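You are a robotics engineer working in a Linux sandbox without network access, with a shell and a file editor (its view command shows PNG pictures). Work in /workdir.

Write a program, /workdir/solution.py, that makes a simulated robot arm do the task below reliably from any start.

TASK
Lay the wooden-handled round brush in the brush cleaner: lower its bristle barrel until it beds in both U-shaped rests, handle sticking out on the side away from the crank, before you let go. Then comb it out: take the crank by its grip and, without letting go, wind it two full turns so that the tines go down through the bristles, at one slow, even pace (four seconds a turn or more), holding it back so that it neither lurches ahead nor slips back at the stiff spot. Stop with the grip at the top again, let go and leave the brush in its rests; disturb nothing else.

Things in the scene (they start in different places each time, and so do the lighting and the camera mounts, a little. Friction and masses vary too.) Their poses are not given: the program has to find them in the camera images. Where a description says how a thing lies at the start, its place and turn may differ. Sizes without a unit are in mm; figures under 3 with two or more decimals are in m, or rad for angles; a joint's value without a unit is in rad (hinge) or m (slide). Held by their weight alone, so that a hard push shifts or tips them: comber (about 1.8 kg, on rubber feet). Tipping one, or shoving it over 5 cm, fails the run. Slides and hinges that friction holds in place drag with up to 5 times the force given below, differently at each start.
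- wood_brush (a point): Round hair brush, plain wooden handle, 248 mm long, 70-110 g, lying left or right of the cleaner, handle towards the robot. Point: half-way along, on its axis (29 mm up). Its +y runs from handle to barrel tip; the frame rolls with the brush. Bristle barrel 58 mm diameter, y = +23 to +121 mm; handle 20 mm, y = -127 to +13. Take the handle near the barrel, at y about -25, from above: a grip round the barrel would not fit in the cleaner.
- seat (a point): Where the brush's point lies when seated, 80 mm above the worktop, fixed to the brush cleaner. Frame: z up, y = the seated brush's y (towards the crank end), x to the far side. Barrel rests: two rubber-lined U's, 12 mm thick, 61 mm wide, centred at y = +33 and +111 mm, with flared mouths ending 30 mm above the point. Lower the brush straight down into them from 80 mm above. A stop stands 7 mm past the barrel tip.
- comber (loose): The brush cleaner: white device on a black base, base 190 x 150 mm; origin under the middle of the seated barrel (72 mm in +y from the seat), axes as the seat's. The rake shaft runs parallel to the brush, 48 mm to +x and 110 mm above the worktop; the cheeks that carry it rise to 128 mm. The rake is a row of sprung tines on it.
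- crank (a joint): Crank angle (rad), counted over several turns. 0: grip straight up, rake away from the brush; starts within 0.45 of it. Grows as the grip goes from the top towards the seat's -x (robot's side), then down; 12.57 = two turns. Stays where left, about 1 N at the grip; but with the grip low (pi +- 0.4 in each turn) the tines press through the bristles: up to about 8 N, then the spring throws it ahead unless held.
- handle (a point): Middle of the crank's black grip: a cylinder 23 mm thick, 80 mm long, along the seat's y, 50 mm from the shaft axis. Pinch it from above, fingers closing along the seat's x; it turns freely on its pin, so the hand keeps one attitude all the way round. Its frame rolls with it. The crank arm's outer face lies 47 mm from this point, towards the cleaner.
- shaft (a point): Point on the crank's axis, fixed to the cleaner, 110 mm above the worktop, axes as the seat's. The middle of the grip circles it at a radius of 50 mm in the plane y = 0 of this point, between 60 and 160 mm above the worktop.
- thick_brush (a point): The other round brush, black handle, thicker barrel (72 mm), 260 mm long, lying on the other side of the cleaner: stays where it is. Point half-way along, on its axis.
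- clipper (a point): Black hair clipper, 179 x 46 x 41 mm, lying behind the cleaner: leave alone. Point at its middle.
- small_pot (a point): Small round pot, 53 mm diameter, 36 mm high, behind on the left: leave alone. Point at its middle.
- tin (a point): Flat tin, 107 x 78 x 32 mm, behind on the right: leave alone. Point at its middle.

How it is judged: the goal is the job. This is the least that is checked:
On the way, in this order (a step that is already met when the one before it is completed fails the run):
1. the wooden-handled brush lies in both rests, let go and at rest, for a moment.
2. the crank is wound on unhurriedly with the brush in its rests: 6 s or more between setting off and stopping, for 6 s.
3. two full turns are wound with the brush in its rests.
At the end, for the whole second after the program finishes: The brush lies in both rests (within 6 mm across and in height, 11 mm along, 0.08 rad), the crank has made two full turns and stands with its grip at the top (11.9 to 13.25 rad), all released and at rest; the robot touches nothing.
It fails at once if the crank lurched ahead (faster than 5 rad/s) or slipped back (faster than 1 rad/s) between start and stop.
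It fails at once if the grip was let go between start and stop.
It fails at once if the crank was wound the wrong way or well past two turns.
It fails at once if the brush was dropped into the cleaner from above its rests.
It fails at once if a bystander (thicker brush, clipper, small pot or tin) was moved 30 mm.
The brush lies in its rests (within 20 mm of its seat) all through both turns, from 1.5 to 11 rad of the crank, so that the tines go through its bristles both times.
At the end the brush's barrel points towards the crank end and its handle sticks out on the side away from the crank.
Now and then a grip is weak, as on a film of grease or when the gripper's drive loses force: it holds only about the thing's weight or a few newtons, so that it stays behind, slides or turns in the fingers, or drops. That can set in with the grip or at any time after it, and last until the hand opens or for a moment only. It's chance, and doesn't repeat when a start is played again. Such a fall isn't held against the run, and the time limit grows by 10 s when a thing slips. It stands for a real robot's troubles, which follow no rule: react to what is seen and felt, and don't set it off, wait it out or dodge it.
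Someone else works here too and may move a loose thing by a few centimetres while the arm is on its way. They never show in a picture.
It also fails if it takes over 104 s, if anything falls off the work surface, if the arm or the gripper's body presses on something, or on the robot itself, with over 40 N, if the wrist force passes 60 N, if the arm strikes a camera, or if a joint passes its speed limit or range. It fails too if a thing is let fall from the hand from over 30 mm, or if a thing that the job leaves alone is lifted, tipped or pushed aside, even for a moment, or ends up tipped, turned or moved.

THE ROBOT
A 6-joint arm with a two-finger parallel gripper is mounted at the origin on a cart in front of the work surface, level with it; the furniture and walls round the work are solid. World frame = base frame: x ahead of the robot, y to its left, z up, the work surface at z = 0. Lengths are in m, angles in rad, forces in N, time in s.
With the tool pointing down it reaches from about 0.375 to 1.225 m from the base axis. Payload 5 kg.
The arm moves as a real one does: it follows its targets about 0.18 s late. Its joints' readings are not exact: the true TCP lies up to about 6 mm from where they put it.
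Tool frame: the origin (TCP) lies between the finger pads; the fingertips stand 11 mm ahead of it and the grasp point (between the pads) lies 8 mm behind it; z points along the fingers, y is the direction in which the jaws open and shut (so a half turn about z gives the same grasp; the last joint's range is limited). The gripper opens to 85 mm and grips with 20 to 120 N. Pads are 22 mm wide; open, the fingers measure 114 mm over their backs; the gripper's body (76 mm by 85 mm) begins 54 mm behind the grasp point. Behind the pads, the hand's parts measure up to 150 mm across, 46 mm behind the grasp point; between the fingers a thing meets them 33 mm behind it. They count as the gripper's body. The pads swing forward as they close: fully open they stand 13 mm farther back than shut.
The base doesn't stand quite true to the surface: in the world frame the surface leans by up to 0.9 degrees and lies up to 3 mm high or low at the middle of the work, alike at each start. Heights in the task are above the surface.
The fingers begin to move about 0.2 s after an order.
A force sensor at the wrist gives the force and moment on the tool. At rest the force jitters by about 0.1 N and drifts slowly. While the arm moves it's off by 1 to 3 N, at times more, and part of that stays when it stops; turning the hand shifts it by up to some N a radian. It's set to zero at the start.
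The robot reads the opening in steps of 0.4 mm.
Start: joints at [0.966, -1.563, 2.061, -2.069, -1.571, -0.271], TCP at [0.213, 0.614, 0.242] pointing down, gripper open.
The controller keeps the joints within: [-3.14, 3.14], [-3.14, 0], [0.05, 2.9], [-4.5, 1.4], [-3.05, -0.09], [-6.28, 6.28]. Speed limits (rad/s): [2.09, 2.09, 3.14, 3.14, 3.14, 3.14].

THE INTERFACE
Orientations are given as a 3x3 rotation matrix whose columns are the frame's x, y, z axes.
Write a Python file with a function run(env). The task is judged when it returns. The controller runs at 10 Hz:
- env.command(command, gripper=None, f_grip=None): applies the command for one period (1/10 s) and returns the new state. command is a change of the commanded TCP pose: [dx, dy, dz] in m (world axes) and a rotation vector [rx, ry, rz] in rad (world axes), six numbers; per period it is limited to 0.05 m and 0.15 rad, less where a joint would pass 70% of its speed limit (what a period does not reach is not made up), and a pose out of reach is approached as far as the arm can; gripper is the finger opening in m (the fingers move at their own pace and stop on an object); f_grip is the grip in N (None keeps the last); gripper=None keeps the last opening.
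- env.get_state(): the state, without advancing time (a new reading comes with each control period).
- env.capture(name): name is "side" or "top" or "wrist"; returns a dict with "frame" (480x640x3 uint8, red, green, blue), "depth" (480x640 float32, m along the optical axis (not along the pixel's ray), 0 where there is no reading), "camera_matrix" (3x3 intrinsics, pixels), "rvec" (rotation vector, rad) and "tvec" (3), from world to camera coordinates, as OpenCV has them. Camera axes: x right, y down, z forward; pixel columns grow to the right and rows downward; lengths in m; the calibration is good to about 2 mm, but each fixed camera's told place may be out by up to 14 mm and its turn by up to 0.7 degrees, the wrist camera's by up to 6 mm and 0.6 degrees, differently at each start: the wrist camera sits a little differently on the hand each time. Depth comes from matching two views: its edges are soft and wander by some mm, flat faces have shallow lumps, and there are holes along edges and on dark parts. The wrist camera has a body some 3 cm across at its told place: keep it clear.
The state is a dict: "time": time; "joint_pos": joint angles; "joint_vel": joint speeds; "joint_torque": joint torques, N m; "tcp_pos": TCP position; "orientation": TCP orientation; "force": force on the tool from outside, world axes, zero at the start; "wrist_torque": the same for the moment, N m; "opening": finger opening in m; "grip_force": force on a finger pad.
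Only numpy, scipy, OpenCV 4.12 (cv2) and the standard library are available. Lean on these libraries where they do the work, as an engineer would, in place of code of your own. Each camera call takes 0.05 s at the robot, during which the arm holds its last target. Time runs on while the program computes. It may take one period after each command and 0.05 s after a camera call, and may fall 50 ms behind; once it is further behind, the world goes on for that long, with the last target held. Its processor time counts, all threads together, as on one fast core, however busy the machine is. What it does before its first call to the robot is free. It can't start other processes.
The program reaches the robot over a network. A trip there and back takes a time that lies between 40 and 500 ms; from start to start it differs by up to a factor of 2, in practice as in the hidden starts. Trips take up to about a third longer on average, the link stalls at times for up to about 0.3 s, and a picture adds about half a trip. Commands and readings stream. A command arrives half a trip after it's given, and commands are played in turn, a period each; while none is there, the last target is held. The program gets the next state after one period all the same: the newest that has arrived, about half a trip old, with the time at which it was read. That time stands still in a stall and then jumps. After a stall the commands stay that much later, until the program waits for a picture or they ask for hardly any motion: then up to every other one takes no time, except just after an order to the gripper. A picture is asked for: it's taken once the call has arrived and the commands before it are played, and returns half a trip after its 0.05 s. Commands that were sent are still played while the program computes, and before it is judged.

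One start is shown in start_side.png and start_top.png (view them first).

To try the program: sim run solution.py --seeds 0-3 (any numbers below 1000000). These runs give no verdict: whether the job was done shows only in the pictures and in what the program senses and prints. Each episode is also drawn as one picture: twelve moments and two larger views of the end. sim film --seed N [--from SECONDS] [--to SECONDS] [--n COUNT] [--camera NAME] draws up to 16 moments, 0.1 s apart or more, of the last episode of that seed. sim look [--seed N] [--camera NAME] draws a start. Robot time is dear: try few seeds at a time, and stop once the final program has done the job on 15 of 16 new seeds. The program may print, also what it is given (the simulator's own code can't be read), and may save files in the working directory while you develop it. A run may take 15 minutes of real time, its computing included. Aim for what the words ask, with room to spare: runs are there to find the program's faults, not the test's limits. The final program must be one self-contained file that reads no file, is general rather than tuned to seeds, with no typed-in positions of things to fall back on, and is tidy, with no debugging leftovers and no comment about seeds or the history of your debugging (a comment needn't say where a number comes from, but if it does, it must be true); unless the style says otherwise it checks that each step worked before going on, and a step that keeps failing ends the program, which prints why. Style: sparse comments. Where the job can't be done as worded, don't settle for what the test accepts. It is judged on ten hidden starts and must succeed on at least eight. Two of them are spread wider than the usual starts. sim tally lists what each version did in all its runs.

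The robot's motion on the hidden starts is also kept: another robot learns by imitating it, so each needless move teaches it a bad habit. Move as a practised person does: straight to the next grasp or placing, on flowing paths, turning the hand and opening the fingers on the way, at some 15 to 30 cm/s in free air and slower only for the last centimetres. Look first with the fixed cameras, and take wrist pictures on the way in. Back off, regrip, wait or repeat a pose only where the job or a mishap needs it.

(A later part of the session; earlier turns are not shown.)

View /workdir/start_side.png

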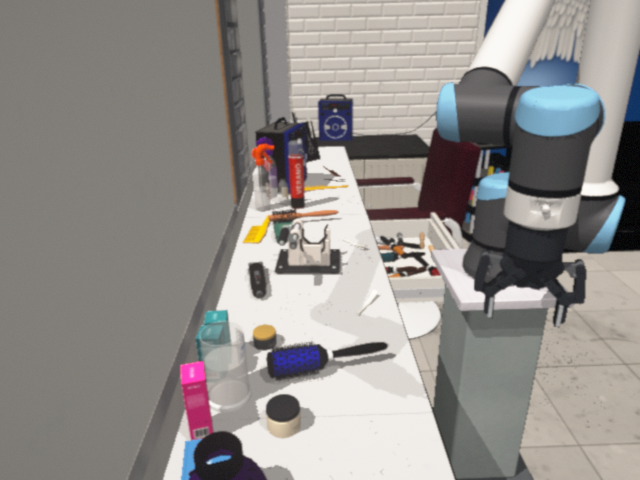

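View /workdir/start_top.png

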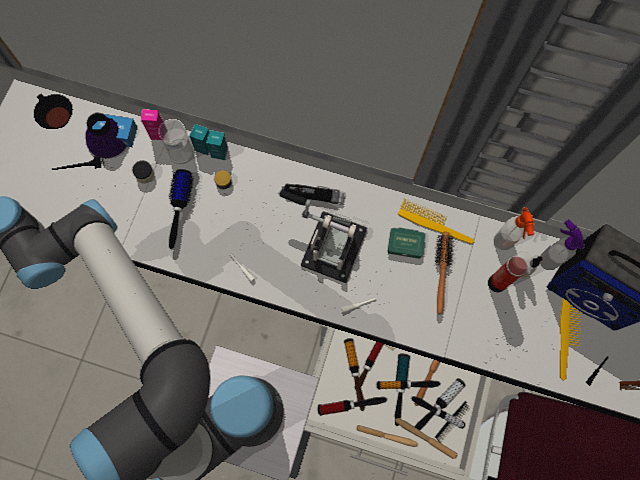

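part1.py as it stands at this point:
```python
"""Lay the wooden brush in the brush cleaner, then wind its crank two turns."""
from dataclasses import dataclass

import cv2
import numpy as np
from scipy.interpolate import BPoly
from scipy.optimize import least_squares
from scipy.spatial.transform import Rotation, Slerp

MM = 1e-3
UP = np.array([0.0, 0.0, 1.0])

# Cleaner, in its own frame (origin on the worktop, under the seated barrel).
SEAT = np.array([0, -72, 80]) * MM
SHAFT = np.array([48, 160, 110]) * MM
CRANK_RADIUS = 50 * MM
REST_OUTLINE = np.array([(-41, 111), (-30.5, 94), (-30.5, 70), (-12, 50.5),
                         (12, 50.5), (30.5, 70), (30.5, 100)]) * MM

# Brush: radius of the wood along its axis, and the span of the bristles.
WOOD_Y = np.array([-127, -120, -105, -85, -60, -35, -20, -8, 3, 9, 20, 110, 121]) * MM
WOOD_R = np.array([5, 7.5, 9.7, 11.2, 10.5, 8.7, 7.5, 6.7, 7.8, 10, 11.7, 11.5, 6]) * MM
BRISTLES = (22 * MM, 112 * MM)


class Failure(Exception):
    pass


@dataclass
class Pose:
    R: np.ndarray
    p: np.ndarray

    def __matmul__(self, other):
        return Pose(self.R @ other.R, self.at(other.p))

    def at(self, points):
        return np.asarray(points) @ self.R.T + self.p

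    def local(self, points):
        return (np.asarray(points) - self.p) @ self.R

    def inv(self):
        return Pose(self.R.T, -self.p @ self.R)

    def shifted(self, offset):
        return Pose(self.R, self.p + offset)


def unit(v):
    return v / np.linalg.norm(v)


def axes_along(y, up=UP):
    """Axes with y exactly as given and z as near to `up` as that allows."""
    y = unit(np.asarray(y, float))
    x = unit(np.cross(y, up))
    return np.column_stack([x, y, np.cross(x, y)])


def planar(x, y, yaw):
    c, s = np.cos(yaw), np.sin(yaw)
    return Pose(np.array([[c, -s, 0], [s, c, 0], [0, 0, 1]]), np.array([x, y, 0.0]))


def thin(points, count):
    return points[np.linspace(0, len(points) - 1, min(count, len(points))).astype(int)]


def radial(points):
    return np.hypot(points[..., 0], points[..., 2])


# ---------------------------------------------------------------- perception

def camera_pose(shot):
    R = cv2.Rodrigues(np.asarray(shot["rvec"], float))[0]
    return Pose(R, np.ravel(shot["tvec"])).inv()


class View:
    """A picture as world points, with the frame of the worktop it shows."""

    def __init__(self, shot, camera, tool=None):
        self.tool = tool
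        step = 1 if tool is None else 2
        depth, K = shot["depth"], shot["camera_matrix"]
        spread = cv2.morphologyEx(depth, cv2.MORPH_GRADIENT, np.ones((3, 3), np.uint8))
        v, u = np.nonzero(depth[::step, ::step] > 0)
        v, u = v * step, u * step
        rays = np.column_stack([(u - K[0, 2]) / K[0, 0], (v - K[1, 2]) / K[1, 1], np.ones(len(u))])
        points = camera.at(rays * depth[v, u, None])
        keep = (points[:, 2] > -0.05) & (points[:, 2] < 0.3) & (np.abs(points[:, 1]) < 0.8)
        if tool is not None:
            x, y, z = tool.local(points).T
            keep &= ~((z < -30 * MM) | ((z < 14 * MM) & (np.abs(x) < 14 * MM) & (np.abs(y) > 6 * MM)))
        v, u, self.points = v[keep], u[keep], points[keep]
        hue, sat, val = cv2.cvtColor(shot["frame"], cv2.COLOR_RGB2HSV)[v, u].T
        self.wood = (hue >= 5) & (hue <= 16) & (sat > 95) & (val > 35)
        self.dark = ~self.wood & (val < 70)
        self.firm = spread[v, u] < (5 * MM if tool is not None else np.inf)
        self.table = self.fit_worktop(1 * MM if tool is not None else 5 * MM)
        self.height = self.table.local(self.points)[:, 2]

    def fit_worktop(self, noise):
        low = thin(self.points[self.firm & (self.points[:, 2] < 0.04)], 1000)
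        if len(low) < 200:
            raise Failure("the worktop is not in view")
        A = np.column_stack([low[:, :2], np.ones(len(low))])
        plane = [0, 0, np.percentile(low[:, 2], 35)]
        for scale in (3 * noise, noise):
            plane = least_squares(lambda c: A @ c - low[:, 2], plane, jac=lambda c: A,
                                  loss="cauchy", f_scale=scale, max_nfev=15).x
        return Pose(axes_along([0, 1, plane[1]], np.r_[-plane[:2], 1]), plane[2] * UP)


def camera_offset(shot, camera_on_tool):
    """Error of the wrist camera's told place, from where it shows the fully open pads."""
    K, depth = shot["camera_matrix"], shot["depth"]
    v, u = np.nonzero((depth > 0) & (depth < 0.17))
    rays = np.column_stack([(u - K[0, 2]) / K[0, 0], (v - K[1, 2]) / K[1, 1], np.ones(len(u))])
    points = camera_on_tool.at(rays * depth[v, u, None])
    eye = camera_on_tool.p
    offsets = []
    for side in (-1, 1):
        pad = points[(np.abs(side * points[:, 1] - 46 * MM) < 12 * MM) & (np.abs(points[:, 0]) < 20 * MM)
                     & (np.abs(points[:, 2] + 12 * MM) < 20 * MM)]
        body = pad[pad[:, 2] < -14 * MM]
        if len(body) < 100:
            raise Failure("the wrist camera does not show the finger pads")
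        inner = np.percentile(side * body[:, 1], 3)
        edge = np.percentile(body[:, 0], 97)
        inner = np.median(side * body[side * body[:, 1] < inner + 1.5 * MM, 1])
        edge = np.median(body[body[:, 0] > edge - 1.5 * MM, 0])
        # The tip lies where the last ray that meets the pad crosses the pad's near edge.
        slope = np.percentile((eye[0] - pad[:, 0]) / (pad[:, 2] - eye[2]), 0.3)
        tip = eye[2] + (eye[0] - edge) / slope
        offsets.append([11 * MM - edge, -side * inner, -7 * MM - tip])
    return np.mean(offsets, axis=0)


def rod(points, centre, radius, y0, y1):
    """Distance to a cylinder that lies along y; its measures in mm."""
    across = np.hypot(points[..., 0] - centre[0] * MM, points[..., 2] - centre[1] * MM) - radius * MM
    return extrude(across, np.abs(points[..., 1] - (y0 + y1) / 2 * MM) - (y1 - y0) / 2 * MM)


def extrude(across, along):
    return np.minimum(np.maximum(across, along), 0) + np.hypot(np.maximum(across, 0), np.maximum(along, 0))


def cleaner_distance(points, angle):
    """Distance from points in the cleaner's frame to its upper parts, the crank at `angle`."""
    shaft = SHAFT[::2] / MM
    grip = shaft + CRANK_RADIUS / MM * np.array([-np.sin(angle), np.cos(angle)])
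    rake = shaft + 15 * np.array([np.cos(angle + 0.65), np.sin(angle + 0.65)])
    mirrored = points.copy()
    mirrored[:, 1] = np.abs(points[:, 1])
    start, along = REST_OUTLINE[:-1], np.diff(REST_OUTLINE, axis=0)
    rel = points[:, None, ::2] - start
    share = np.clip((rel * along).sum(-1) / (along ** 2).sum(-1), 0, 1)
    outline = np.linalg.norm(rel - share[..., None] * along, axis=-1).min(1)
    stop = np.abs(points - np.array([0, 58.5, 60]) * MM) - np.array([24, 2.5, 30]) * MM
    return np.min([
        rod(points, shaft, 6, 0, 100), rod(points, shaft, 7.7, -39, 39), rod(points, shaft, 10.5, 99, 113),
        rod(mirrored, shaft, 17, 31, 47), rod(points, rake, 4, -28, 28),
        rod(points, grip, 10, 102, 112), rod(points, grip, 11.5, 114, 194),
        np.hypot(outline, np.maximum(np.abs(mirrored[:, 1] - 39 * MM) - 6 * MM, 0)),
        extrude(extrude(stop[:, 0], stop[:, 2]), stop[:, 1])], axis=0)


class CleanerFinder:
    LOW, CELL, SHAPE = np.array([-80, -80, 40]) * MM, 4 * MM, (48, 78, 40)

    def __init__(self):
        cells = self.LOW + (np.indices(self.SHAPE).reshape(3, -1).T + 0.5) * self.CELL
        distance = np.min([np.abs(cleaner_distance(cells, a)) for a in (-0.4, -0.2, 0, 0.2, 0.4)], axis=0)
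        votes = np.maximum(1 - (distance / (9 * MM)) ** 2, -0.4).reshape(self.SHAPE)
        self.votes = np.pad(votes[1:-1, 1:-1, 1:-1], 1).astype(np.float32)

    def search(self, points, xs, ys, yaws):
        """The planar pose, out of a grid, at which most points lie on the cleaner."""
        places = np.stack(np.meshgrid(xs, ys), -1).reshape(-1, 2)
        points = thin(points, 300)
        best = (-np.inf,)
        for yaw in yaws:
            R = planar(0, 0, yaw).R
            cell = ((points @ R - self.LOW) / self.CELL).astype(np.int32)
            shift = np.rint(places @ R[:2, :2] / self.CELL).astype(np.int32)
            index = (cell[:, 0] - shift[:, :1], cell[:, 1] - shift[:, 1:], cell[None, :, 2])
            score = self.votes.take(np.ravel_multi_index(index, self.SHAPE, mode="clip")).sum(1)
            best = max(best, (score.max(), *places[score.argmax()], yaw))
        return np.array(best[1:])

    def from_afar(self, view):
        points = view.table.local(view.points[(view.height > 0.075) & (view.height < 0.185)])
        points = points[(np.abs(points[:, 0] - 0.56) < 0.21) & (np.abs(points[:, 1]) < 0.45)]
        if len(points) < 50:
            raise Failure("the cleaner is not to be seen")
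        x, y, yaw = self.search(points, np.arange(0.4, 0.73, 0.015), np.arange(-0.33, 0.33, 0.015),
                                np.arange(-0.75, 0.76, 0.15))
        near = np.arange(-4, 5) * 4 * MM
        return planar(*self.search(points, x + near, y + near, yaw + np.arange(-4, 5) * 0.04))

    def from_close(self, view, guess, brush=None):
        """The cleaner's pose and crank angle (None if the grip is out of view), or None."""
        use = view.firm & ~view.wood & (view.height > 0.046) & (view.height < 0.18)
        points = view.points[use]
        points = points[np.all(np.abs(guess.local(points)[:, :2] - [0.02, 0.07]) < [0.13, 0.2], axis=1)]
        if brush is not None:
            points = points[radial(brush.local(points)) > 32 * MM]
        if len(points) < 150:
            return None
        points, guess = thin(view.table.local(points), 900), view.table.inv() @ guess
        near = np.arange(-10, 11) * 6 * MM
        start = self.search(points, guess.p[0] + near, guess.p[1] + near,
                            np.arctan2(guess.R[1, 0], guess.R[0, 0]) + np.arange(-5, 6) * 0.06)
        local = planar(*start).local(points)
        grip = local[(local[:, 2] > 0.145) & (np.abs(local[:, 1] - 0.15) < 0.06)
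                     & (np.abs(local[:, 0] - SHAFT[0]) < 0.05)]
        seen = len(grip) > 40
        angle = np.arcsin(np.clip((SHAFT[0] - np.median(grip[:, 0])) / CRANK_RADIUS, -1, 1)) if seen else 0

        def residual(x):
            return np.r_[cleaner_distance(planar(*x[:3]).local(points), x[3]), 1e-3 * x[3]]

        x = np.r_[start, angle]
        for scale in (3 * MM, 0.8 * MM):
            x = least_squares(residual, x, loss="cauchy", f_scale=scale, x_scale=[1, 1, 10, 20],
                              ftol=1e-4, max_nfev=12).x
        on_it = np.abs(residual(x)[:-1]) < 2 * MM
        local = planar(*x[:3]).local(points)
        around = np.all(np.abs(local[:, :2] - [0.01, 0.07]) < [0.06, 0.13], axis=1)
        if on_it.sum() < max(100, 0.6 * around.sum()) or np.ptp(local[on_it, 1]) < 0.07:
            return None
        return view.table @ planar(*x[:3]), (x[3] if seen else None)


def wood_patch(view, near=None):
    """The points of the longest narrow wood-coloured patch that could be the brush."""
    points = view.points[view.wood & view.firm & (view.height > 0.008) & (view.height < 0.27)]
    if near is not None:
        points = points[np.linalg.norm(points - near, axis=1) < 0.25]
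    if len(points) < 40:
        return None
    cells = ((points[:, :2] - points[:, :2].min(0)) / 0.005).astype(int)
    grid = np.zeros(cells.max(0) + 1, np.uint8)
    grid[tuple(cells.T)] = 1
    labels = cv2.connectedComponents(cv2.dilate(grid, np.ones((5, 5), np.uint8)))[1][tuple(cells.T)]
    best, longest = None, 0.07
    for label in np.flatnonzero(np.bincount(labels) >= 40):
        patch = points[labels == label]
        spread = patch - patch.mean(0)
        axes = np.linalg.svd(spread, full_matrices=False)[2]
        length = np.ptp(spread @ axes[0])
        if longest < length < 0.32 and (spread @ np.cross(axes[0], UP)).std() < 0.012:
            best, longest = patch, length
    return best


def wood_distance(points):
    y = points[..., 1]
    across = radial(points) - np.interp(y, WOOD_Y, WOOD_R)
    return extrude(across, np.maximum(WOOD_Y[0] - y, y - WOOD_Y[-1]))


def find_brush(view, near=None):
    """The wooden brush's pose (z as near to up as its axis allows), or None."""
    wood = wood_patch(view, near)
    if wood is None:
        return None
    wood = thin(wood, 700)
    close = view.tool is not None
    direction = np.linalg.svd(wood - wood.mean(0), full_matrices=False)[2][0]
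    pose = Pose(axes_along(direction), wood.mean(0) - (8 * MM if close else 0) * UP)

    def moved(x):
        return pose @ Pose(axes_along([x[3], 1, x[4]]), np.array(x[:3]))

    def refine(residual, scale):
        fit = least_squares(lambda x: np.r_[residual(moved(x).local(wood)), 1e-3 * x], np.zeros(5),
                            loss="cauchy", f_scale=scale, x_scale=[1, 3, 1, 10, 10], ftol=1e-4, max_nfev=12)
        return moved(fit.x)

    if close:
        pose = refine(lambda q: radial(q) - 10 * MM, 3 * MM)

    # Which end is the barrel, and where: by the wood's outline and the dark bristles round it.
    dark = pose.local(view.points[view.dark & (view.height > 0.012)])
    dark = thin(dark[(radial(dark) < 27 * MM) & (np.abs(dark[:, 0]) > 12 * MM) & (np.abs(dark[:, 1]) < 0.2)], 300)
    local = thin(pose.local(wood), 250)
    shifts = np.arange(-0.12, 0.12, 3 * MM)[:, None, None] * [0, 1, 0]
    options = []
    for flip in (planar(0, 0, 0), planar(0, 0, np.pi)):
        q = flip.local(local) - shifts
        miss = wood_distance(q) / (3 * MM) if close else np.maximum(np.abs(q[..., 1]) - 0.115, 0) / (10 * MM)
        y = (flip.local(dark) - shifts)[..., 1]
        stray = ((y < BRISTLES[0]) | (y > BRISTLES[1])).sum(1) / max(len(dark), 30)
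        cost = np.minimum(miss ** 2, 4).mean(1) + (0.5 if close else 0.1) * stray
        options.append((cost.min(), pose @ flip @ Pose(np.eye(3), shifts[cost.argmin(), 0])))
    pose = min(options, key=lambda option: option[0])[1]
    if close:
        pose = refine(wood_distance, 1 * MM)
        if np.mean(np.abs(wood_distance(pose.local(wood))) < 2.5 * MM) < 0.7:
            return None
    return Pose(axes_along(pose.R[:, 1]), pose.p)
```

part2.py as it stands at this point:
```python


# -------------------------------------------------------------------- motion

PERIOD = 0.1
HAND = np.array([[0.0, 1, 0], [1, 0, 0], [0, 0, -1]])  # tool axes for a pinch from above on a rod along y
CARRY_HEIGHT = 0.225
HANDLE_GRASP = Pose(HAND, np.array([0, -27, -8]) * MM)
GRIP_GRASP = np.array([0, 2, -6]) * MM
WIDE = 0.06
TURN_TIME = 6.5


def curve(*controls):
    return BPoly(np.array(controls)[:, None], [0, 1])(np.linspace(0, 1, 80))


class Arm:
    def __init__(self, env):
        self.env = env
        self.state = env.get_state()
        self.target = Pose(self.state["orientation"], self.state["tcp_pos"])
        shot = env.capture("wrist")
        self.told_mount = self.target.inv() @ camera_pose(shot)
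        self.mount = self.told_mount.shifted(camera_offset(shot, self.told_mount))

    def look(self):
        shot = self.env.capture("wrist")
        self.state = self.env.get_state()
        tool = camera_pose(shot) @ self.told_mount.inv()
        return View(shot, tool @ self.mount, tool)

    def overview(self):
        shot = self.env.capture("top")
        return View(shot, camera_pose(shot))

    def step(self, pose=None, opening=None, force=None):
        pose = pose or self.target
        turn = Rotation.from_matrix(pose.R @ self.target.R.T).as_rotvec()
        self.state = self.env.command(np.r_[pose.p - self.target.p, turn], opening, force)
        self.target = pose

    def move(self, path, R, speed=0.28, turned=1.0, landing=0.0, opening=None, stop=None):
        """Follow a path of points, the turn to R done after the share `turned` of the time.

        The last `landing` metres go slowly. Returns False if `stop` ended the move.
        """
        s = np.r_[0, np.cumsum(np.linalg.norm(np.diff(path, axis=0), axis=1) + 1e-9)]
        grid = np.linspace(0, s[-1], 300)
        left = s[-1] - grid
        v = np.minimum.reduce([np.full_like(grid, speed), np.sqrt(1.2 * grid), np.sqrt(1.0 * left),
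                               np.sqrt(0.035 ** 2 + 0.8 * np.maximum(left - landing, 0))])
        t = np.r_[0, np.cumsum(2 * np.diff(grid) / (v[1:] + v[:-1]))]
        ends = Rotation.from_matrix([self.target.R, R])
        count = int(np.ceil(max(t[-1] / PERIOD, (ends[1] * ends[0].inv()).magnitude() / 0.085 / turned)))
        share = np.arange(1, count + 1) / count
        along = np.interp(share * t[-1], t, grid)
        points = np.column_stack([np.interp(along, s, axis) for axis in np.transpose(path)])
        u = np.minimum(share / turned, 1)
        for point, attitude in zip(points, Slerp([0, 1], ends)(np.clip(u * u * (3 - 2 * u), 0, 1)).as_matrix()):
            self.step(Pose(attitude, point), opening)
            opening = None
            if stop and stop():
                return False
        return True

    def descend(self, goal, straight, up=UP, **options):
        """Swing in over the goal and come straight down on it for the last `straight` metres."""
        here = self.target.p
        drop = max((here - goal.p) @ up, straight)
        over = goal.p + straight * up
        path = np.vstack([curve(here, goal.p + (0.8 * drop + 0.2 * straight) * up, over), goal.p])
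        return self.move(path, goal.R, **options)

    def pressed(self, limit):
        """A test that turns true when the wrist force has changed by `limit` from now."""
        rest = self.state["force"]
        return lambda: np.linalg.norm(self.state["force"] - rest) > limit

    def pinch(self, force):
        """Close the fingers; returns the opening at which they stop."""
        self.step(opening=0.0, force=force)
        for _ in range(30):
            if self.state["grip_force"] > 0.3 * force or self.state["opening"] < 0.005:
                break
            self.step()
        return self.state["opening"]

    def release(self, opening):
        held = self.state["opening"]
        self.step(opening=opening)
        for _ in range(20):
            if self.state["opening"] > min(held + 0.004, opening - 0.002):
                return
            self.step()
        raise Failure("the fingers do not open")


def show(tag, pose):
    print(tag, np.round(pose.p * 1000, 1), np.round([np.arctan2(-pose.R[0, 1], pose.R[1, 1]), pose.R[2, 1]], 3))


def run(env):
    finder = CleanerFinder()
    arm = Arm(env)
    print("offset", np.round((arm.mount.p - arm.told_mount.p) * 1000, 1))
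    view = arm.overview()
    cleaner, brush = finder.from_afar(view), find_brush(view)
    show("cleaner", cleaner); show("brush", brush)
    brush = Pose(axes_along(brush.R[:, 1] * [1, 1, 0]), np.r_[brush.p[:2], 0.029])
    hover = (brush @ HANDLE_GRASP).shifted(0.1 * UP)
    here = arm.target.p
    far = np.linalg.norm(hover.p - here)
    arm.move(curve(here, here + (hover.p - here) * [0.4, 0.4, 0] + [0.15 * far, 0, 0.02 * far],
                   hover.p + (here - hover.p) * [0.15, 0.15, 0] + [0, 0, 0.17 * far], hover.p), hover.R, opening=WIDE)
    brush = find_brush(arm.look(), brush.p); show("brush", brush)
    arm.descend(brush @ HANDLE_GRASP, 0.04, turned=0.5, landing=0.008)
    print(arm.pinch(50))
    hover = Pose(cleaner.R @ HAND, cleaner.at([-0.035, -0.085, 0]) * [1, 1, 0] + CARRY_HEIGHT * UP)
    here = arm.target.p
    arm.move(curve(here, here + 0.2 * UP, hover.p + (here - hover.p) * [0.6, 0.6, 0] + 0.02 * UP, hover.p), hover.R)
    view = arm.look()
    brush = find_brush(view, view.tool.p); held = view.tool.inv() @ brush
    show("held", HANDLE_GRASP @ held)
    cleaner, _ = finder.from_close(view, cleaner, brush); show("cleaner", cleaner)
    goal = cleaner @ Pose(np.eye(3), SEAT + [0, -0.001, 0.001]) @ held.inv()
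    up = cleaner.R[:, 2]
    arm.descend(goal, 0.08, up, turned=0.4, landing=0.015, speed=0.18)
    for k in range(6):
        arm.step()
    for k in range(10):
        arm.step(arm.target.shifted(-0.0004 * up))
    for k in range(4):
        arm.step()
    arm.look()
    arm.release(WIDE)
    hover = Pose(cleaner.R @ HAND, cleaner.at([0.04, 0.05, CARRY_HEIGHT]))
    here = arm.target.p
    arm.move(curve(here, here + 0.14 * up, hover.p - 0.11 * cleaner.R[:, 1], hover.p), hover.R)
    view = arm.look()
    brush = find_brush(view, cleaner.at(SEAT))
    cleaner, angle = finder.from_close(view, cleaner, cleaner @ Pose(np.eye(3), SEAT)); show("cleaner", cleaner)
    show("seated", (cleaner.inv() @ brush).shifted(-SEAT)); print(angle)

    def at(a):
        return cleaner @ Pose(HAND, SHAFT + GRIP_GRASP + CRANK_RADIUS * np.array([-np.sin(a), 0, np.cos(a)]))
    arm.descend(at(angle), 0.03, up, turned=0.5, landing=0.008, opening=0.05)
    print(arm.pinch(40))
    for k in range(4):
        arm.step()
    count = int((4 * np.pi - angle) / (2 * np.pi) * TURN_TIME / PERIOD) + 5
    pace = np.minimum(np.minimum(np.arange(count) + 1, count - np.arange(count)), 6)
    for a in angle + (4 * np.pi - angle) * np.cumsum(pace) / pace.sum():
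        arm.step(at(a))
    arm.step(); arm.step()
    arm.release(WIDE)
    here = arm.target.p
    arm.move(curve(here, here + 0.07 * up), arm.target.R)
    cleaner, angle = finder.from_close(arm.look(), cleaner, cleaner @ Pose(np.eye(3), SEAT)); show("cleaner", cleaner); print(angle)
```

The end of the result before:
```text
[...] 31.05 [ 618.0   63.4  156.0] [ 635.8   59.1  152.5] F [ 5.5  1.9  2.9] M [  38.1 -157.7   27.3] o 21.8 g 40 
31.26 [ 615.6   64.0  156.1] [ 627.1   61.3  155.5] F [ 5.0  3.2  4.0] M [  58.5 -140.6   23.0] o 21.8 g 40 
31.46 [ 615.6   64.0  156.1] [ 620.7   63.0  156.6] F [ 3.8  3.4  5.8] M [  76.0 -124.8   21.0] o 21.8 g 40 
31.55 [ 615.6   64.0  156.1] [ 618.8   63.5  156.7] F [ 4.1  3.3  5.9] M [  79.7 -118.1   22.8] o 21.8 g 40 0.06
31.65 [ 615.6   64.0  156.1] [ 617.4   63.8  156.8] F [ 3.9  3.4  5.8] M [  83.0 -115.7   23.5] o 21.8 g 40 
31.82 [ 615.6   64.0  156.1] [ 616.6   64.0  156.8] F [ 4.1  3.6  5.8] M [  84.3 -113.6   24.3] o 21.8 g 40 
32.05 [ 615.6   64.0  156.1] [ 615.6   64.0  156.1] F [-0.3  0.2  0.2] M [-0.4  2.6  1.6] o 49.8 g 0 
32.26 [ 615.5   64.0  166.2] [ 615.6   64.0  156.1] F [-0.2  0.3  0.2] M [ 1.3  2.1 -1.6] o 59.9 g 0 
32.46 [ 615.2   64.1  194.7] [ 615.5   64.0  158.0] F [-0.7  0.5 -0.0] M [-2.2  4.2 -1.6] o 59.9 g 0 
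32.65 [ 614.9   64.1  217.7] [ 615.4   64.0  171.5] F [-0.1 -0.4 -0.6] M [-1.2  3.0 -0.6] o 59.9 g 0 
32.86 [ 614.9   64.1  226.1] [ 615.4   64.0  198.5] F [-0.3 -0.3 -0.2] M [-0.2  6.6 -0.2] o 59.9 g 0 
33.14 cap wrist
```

```bash
cd /workdir; python3 - <<'E'
s=open('part1.py').read()
old=s[s.index("        local = planar(*start).local(points)\n"):s.index("        def residual(x):\n            return np.r_[cleaner")]
new='''        local = planar(*start).local(points)
        crank = local[(np.abs(local[:, 1] - 0.155) < 0.045) & (radial(local - SHAFT) < 0.075)] - SHAFT
        seen = len(crank) > 30
        angle = np.arctan2(-np.median(crank[:, 0]), np.median(crank[:, 2]) - 9 * MM) if seen else 0

'''
s=s.replace(old,new)
s=s.replace('''        guess = ''','''        guess = ''')
open('part1.py','w').write(s)
E
cat > part2.py <<'E'


# -------------------------------------------------------------------- motion

PERIOD = 0.1
LAG = 0.18
HAND = np.array([[0.0, 1, 0], [1, 0, 0], [0, 0, -1]])  # tool axes for a pinch from above on a rod along y


def curve(*controls):
    return BPoly(np.array(controls)[:, None], [0, 1])(np.linspace(0, 1, 80))


class Arm:
    def __init__(self, env):
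        self.env = env
        self.state = env.get_state()
        self.target = Pose(self.state["orientation"], self.state["tcp_pos"])
        shot = env.capture("wrist")
        self.told_mount = self.target.inv() @ camera_pose(shot)
        self.mount = self.told_mount.shifted(camera_offset(shot, self.told_mount))

    def look(self):
        shot = self.env.capture("wrist")
        self.state = self.env.get_state()
        tool = camera_pose(shot) @ self.told_mount.inv()
        return View(shot, tool @ self.mount, tool)

    def overview(self):
        shot = self.env.capture("top")
        return View(shot, camera_pose(shot))

    def step(self, pose=None, opening=None, force=None):
        pose = pose or self.target
        turn = Rotation.from_matrix(pose.R @ self.target.R.T).as_rotvec()
        self.state = self.env.command(np.r_[pose.p - self.target.p, turn], opening, force)
        self.target = pose

    def move(self, path, R, speed=0.28, turn=(0, 1), landing=0.0, opening=None, stop=None):
        """Follow a path of points, turning to R within the share `turn` of the time.

        The last `landing` metres go slowly. Returns False if `stop` ended the move.
        """
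        s = np.r_[0, np.cumsum(np.linalg.norm(np.diff(path, axis=0), axis=1) + 1e-9)]
        grid = np.linspace(0, s[-1], 300)
        left = s[-1] - grid
        v = np.minimum.reduce([np.full_like(grid, speed), np.sqrt(1.2 * grid), np.sqrt(left),
                               np.sqrt(0.035 ** 2 + 0.8 * np.maximum(left - landing, 0))])
        t = np.r_[0, np.cumsum(2 * np.diff(grid) / (v[1:] + v[:-1]))]
        ends = Rotation.from_matrix([self.target.R, R])
        turn_steps = (ends[1] * ends[0].inv()).magnitude() / 0.09 / (turn[1] - turn[0])
        count = int(np.ceil(max(t[-1] / PERIOD, turn_steps)))
        share = np.arange(1, count + 1) / count
        along = np.interp(share * t[-1], t, grid)
        points = np.column_stack([np.interp(along, s, axis) for axis in np.transpose(path)])
        eased = (1 - np.cos(np.interp(share, turn, [0, np.pi]))) / 2
        for point, attitude in zip(points, Slerp([0, 1], ends)(eased).as_matrix()):
            self.step(Pose(attitude, point), opening)
            opening = None
            if stop and stop():
                return False
        return True

    def travel(self, goal, clear, **options):
        """Arch over to the goal at about the height `clear`, keeping away from the arm's base."""
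        here = self.target.p
        across = (goal.p - here) * [1, 1, 0]
        clear = min(clear, goal.p[2] + 0.5 * np.linalg.norm(across))
        controls = [here + (0.35 if here[2] > clear - 0.03 else 0) * across + 1.2 * max(clear - here[2], 0) * UP,
                    goal.p - (0.55 if goal.p[2] > clear - 0.03 else 0.15) * across
                    + 1.3 * max(clear - goal.p[2], 0) * UP]
        path = curve(here, *controls, goal.p)
        bow = np.sin(np.linspace(0, np.pi, len(path))) ** 2
        reach = np.linalg.norm(path[:, :2], axis=1)
        path[:, :2] *= (1 + bow * max(0.43 - reach[len(path) // 2], 0) / reach)[:, None]
        return self.move(path, goal.R, **options)

    def descend(self, goal, straight, up=UP, limit=12.0, **options):
        """Swing in over the goal and come straight down on it; False if something is in the way."""
        here, rest = self.target.p, self.state["force"]
        drop = max((here - goal.p) @ up, straight)
        path = curve(here, goal.p + (0.8 * drop + 0.2 * straight) * up, goal.p + straight * up)
        if self.move(np.vstack([path, goal.p]), goal.R, turn=(0, 0.5),
                     stop=lambda: np.linalg.norm(self.state["force"] - rest) > limit, **options):
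            return True
        self.step(Pose(self.target.R, self.target.p + np.clip(self.state["tcp_pos"] - self.target.p, -0.025, 0.025)))
        return False

    def rise(self, height, **options):
        self.move(curve(self.target.p, self.target.p + height * UP), self.target.R, **options)

    def settle(self):
        for _ in range(12):
            if np.linalg.norm(self.state["tcp_pos"] - self.target.p) < 0.7 * MM:
                break
            self.step()

    def pinch(self, force, thickness):
        """Close the fingers; True if they hold something of about that thickness."""
        self.step(opening=0.0, force=force)
        for _ in range(30):
            before = self.state
            self.step()
            stopped = self.state["time"] > before["time"] and before["opening"] - self.state["opening"] < 0.5 * MM
            if self.state["grip_force"] > 0.3 * force or (stopped and self.state["opening"] < thickness + 6 * MM):
                break
        return abs(self.state["opening"] - thickness) < 6 * MM

    def empty(self):
        return self.state["opening"] < 10 * MM

    def release(self, opening):
        held = self.state["opening"]
        self.step(opening=opening)
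        for _ in range(20):
            if self.state["opening"] > min(held + 4 * MM, opening - 2 * MM):
                return
            self.step()
        raise Failure("the fingers do not open")


# ----------------------------------------------------------------------- job

CARRY_HEIGHT = 0.225
BRUSH_OPENING, BRUSH_FORCE = 60 * MM, 50
GRIP_OPENING, GRIP_FORCE = 50 * MM, 50
GRIP_GRASP = np.array([0, 2, -6]) * MM
TURN_TIME = 7.0
TWO_TURNS = 4 * np.pi
YIELD = 0.010 * MM  # per period and newton of binding force on the crank
ATTEMPTS = 4


def handle_grasp(y=-27 * MM):
    return Pose(HAND, np.array([0, y, -8 * MM]))


def free_grasp(view, brush):
    """The grasp nearest the barrel at which the hand comes down clear of other things."""
    others = view.points[view.firm & ~view.wood & (view.height > 0.012)]
    others = others[radial(brush.local(others)) > 16 * MM]

    def hits(grasp):
        x, y, z = (brush @ grasp).local(others).T
        x, y = np.abs(x), np.abs(y)
        return np.sum((x < 0.014) & (y < BRUSH_OPENING / 2 + 0.016) & (z < 0.01)
                      | (x < 0.04) & (y < 0.075) & (z < -0.054)) // 15

    return min((handle_grasp(y * MM) for y in (-27, -45, -65, -85)), key=hits)


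def show(tag, pose):
    print(tag, np.round(pose.p * 1000, 1), np.round([np.arctan2(-pose.R[0, 1], pose.R[1, 1]), pose.R[2, 1]], 3))


class Job:
    def __init__(self, env):
        self.finder = CleanerFinder()
        self.arm = Arm(env)
        view = self.arm.overview()
        self.cleaner = self.finder.from_afar(view)
        self.brush = self.from_above(view)
        self.spot = None
        self.angle = None
        print("offset", np.round((self.arm.mount.p - self.arm.told_mount.p) * 1000, 1))
        show("cleaner", self.cleaner); show("brush", self.brush)

    def say(self, text):
        print(f"{self.arm.state['time']:5.1f} s: {text}")

    @staticmethod
    def from_above(view):
        brush = find_brush(view)
        if brush is None:
            return None
        height = max(view.table.local(brush.p)[2] - 8 * MM, 29 * MM)
        return Pose(axes_along(brush.R[:, 1] * [1, 1, 0]), np.r_[brush.p[:2], height])

    def seat(self):
        return Pose(self.cleaner.R, self.cleaner.at(SEAT))

    def seated(self, brush):
        rel = self.seat().inv() @ brush
        show("seated", rel)
        return np.all(np.abs(rel.p) < np.array([5, 9, 5]) * MM) and rel.R[1, 1] > np.cos(0.065)

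    def search_brush(self):
        """Find the brush where it has fallen: by the wrist camera, from above, then from higher up."""
        arm = self.arm
        arm.release(BRUSH_OPENING)
        brush = find_brush(arm.look()) or self.from_above(arm.overview())
        if brush is None:
            aside = Pose(arm.target.R, np.r_[arm.target.p[:2] - 0.06 * arm.target.R[:2, 0], 0.36])
            arm.travel(aside, 0.36)
            brush = find_brush(arm.look()) or self.from_above(arm.overview())
        if brush is None:
            raise Failure("the wooden brush is not to be seen")
        return brush

    def pick_brush(self):
        arm = self.arm
        guess = self.brush or self.search_brush()
        self.brush = None
        level = Pose(axes_along(guess.R[:, 1] * [1, 1, 0]), guess.p)
        arm.travel((level @ handle_grasp()).shifted(0.1 * UP), 0.25, opening=BRUSH_OPENING)
        view = arm.look()
        brush = find_brush(view, guess.p)
        if brush is None:
            self.say("the brush is not where it was")
            return False
        show("brush", brush)
        if abs(brush.R[2, 1]) > 0.75:
            raise Failure("the brush stands too steeply to be taken")
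        self.spot = self.spot or brush
        if not arm.descend(brush @ free_grasp(view, brush), 0.04, landing=8 * MM):
            self.say("the hand met something on its way down to the brush")
        elif arm.pinch(BRUSH_FORCE, 19 * MM):
            return True
        else:
            self.say("the fingers missed the handle")
            arm.release(BRUSH_OPENING)
        arm.rise(0.1)
        return False

    def in_hand(self, view):
        """The brush's pose in the tool frame, or None if it is not between the fingers."""
        brush = None if self.arm.empty() else find_brush(view, view.tool.p)
        if brush is None or radial(brush.local(view.tool.p)) > 0.04:
            return None
        show("held", handle_grasp() @ view.tool.inv() @ brush)
        return view.tool.inv() @ brush

    def put_back(self, held):
        """Lay a brush that has slipped in the fingers where it came from, to take it afresh."""
        arm = self.arm
        goal = self.spot @ handle_grasp(held.inv().p[1] if held else -27 * MM)
        arm.travel(goal.shifted(0.15 * UP), 0.27, speed=0.2, turn=(0, 0.8), stop=arm.empty)
        if not arm.empty():
            arm.descend(goal.shifted(2 * MM * UP), 0.12, speed=0.07, landing=10 * MM, limit=15)
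            arm.settle()
            arm.release(BRUSH_OPENING)
            self.brush = self.spot

    def lower_brush(self, held):
        """Lower the brush into the rests; True once it is felt to bear and seen to lie right."""
        arm, up = self.arm, self.cleaner.R[:, 2]
        goal = self.seat() @ Pose(np.eye(3), np.array([0, -1, -1.2]) * MM) @ held.inv()
        free = arm.state["force"]
        if not arm.descend(goal, 0.08, up, speed=0.18, landing=15 * MM):
            return False
        for _ in range(4):
            arm.settle()
            view = arm.look()
            held = self.in_hand(view)
            if held is None or not self.seated(view.tool @ held):
                return False
            print("bear", arm.state["force"] - free)
            if (arm.state["force"] - free) @ up > 1.5:
                return True
            arm.step(arm.target.shifted(-1.2 * MM * up))
            arm.step()
        return False

    def place_brush(self):
        arm = self.arm
        for _ in range(3):
            # From a little on the robot's side the barrel does not hide the shaft.
            over = self.cleaner.at([-0.035, -0.085, 0])
            hover = Pose(self.cleaner.R @ HAND, np.r_[over[:2], CARRY_HEIGHT])
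            here = arm.target.p
            climb = max(CARRY_HEIGHT - here[2], 0)
            path = curve(here, here + climb * UP, hover.p + (here - hover.p) * [0.6, 0.6, 0] + 0.1 * climb * UP, hover.p)
            if not arm.move(path, hover.R, turn=(0.25, 1), stop=arm.empty) or arm.empty():
                self.say("the brush slid out of the fingers")
                return False
            view = arm.look()
            held = self.in_hand(view)
            if held is None or held.R[0, 1] < np.cos(0.15) or held.inv().p[1] > -18 * MM:
                self.say("the brush has slipped in the fingers")
                self.put_back(held)
                return False
            if not self.sight_cleaner(view, view.tool @ held):
                self.cleaner = self.finder.from_afar(arm.overview())
            elif self.lower_brush(held):
                arm.release(BRUSH_OPENING)
                return True
            else:
                self.say("the brush has not bedded in the rests")
                if arm.empty():
                    arm.release(BRUSH_OPENING)
                    return True
                arm.rise(0.06, speed=0.12)
        raise Failure("the brush cannot be brought into the rests")

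    def sight_cleaner(self, view, brush):
        found = self.finder.from_close(view, self.cleaner, brush)
        if found is None:
            self.say("the cleaner is not where it was")
            return False
        self.cleaner, self.angle = found
        show("cleaner %s" % self.angle, self.cleaner)
        return True

    def look_at_crank(self):
        """Rise to where the rests and the crank are both in view; returns the brush as seen from there."""
        arm = self.arm
        for _ in range(3):
            hover = Pose(self.cleaner.R @ HAND, self.cleaner.at([0.04, 0.05, CARRY_HEIGHT]))
            here = arm.target.p
            climb = max(hover.p[2] - here[2], 0)
            arm.move(curve(here, here + 0.92 * climb * UP, hover.p + (here - hover.p) * [0.7, 0.7, 0], hover.p),
                     hover.R, opening=BRUSH_OPENING)
            view = arm.look()
            brush = find_brush(view, self.seat().p)
            if not self.sight_cleaner(view, brush):
                self.cleaner = self.finder.from_afar(arm.overview())
            elif self.angle is not None:
                return brush
        raise Failure("the crank is not to be seen")

    def lay_brush(self):
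        for _ in range(ATTEMPTS):
            if self.pick_brush() and self.place_brush():
                self.brush = self.look_at_crank()
                if self.brush and self.seated(self.brush):
                    self.say("the brush lies in its rests")
                    return
                self.say("the brush does not lie right")
        raise Failure("the brush could not be laid in its rests")

    def grip_pose(self, angle, radius=CRANK_RADIUS, shift=0.0):
        spoke = np.array([-np.sin(angle), 0, np.cos(angle)])
        return self.cleaner @ Pose(HAND, SHAFT + GRIP_GRASP + shift + radius * spoke)

    def wind(self, start):
        """Wind evenly up to two turns, giving way to forces that do not drive; returns the angle reached."""
        arm, ramp = self.arm, 6
        count = int((TWO_TURNS - start) / (2 * np.pi) * TURN_TIME / PERIOD) + ramp
        strides = np.minimum(np.minimum(np.arange(count) + 1, count - np.arange(count)), ramp)
        strides = strides * (TWO_TURNS - start) / strides.sum()
        shift, stretch, read_at = np.zeros(3), 0.0, arm.state["time"]
        for angle, stride in zip(start + np.cumsum(strides), strides):
            # The lagging arm cuts the curve, so its target runs a little wide.
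            arm.step(self.grip_pose(angle, CRANK_RADIUS * np.hypot(1, LAG * stride / PERIOD) + stretch, shift))
            if arm.state["time"] == read_at:
                continue
            read_at = arm.state["time"]
            spoke = unit((self.cleaner.local(arm.state["tcp_pos"]) - SHAFT - GRIP_GRASP - shift) * [1, 0, 1])
            force = (arm.state["force"] - self.unloaded) @ self.cleaner.R
            if arm.empty() or np.linalg.norm(force) > 35:
                self.say("the crank's grip is lost" if arm.empty() else "the crank jams")
                return angle
            shift = np.clip(shift + YIELD * (force @ spoke * spoke + force * [0, 1, 0]), -8 * MM, 8 * MM)
            stretch = np.clip(stretch + 0.4 * YIELD * force @ spoke, -2 * MM, 2 * MM)
        print("shift", shift * 1000, stretch * 1000)
        arm.step()
        return TWO_TURNS

    def comb(self):
        arm, wound = self.arm, 0.0
        for _ in range(ATTEMPTS):
            start = self.angle + 2 * np.pi * np.round((wound - 0.5 - self.angle) / (2 * np.pi))
            if arm.descend(self.grip_pose(start), 0.03, self.cleaner.R[:, 2], landing=8 * MM, opening=GRIP_OPENING):
                self.unloaded = arm.state["force"]
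                if arm.pinch(GRIP_FORCE, 22 * MM):
                    wound = self.wind(start)
                else:
                    self.say("the fingers missed the crank's grip")
                arm.release(BRUSH_OPENING)
            else:
                self.say("the hand met something on its way down to the crank")
            arm.rise(max(CARRY_HEIGHT - arm.target.p[2], 0.02))
            if wound == TWO_TURNS and self.sight_cleaner(arm.look(), self.seat()) and self.at_top():
                return
            brush = self.look_at_crank()
            if brush is None or not self.seated(brush):
                raise Failure("the brush has left its rests")
            if wound == TWO_TURNS and self.at_top():
                return
        raise Failure("the crank could not be wound two turns")

    def at_top(self):
        return self.angle is not None and abs(self.angle) < 0.4


def run(env):
    try:
        job = Job(env)
        job.lay_brush()
        job.comb()
        job.say("two turns are wound and the grip stands at the top")
    except Failure as failure:
        print(f"Stopped: {failure}")
E
cat part1.py part2.py wrap.py > dev.py; sim run dev.py --seeds 0-3
```

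```text
seed 0: ran (33.71 s, 0.72 s of it while the program computed)
  peaks (forces smoothed over 0.04 s; joint_speed as a share of its limit): {'wrist_N': 13.02, 'joint_speed': 0.33}
  printed:
    offset [ 3.9 -2.5  3.1]
    cleaner [539. -86.   0.] [-0.34  0.  ]
    brush [ 531.4 -447.7   29. ] [-1.478  0.   ]
    brush [ 538.6 -444.3   29.6] [-1.468  0.018]
    held [-0.2  0.7 -0.9] [-0.004 -0.01 ]
    cleaner None [ 5.295e+02 -8.090e+01  1.000e-01] [-0.259  0.003]
    held [-0.3  0.2 -0.5] [-0.005  0.007]
    seated [ 0.1 -1.6 -0.6] [-0.001  0.017]
    bear [ 0.16405599 -0.99897556  2.91473541]
    cleaner 0.24945816855203523 [531.3 -81.    0.6] [-0.245  0.004]
    seated [-1.9  1.3  1.1] [-0.022  0.004]
     14.3 s: the brush lies in its rests
    shift [1.13528095 0.34944591 1.03213194] -0.09531292518585721
    cleaner -0.005990886935812954 [532.4 -79.5   0.6] [-0.248  0.006]
     32.2 s: two turns are wound and the grip stands at the top
    /workdir/data/run_4674865341.pkl
seed 1: ran (32.7 s, 0.69 s of it while the program computed)
  peaks (forces smoothed over 0.04 s; joint_speed as a share of its limit): {'wrist_N': 12.47, 'joint_speed': 0.58}
  printed:
    offset [2.9 3.5 2.7]
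    cleaner [565. 147.   0.] [0.19 0.  ]
    brush [417.  431.3  29. ] [-1.776  0.   ]
    brush [429.1 415.2  30.2] [-1.762  0.016]
    held [-0.1  1.5 -1.2] [-0.001 -0.013]
    cleaner None [573.1 114.8   2.4] [ 0.268 -0.006]
    held [-0.1  1.4 -0.9] [-0.001  0.001]
    seated [ 0.  -1.3 -0.7] [0.    0.014]
    bear [-1.04537783 -1.10892438  2.34336792]
    cleaner -0.17846264483171712 [574.2 115.6   2.6] [ 0.267 -0.005]
    seated [-0.5  0.3  0.8] [-0.009  0.006]
     12.8 s: the brush lies in its rests
    shift [ 1.05370527  0.14588073 -0.10530969] -0.37733392857376374
    cleaner -0.038156930992416314 [574.9 116.9   2.9] [ 0.273 -0.004]
     31.3 s: two turns are wound and the grip stands at the top
    /workdir/data/run_4674844516.pkl
seed 2: ran (32.37 s, 0.75 s of it while the program computed)
  peaks (forces smoothed over 0.04 s; joint_speed as a share of its limit): {'wrist_N': 11.83, 'joint_speed': 0.53}; upsets: ['brush_wood was moved 19 mm at 2.6 s']
  printed:
    offset [ 5.3 -1.1 -0.3]
    cleaner [520. -98.   0.] [-0.22  0.  ]
    brush [554.  421.4  29. ] [-1.856  0.   ]
    brush [564.5 412.6  32.4] [-1.837  0.02 ]
    held [-0.1  0.5 -0.8] [-0.002 -0.012]
    cleaner None [ 513.8 -102.4   -0. ] [-0.216  0.003]
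    held [-0.3  0.4  0.4] [0.009 0.029]
    seated [-0.2 -1.3  0.2] [0.011 0.04 ]
    bear [-6.41380486 -2.42413674  7.8310496 ]
    cleaner 0.05736537585310377 [ 5.149e+02 -1.014e+02 -4.000e-01] [-0.212  0.004]
    seated [-1.1  0.8  1.2] [-0.012  0.007]
     12.7 s: the brush lies in its rests
    shift [0.48432817 0.23773557 0.03222756] -0.10428109036348988
    cleaner -0.008209368437942096 [515.5 -99.6  -0.7] [-0.22   0.007]
     30.9 s: two turns are wound and the grip stands at the top
    /workdir/data/run_4676523099.pkl
seed 3: ran (34.88 s, 0.68 s of it while the program computed)
  peaks (forces smoothed over 0.04 s; joint_speed as a share of its limit): {'wrist_N': 11.95, 'joint_speed': 0.32}; upsets: ['brush_wood was moved 25 mm at 4.6 s']
  printed:
    offset [ 0.3 -0.7  4. ]
    cleaner [588. -52.   0.] [-0.19  0.  ]
    brush [ 464.7 -424.7   29. ] [-1.42  0.  ]
    brush [ 463.9 -390.    28.1] [-1.415  0.015]
    held [-0.2  1.2 -0.9] [ 0.004 -0.009]
    cleaner None [591.5 -41.8   0.9] [-0.058 -0.002]
    held [-0.2  1.7 -0.4] [0.004 0.009]
    seated [ 0.  -0.6 -0.6] [-0.     0.017]
    bear [-2.30992096 -2.21242758  3.47784434]
    cleaner -0.34372526553423327 [593.3 -40.    1.7] [-0.067 -0.001]
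    seated [ 0.  -0.1  0.9] [0.001 0.004]
     14.8 s: the brush lies in its rests
    shift [ 0.20838922 -0.0634093   0.06493218] -0.1172398154063669
    cleaner -0.0069365700446750705 [595.4 -39.7   1.8] [-0.057  0.001]
     33.4 s: two turns are wound and the grip stands at the top
    /workdir/data/run_4675257923.pkl
seed 0 drawn, picture: /workdir/pics/film_11_0.png
seed 1 drawn, picture: /workdir/pics/film_11_1.png
seed 2 drawn, picture: /workdir/pics/film_11_2.png
seed 3 drawn, picture: /workdir/pics/film_11_3.png
4 run
```

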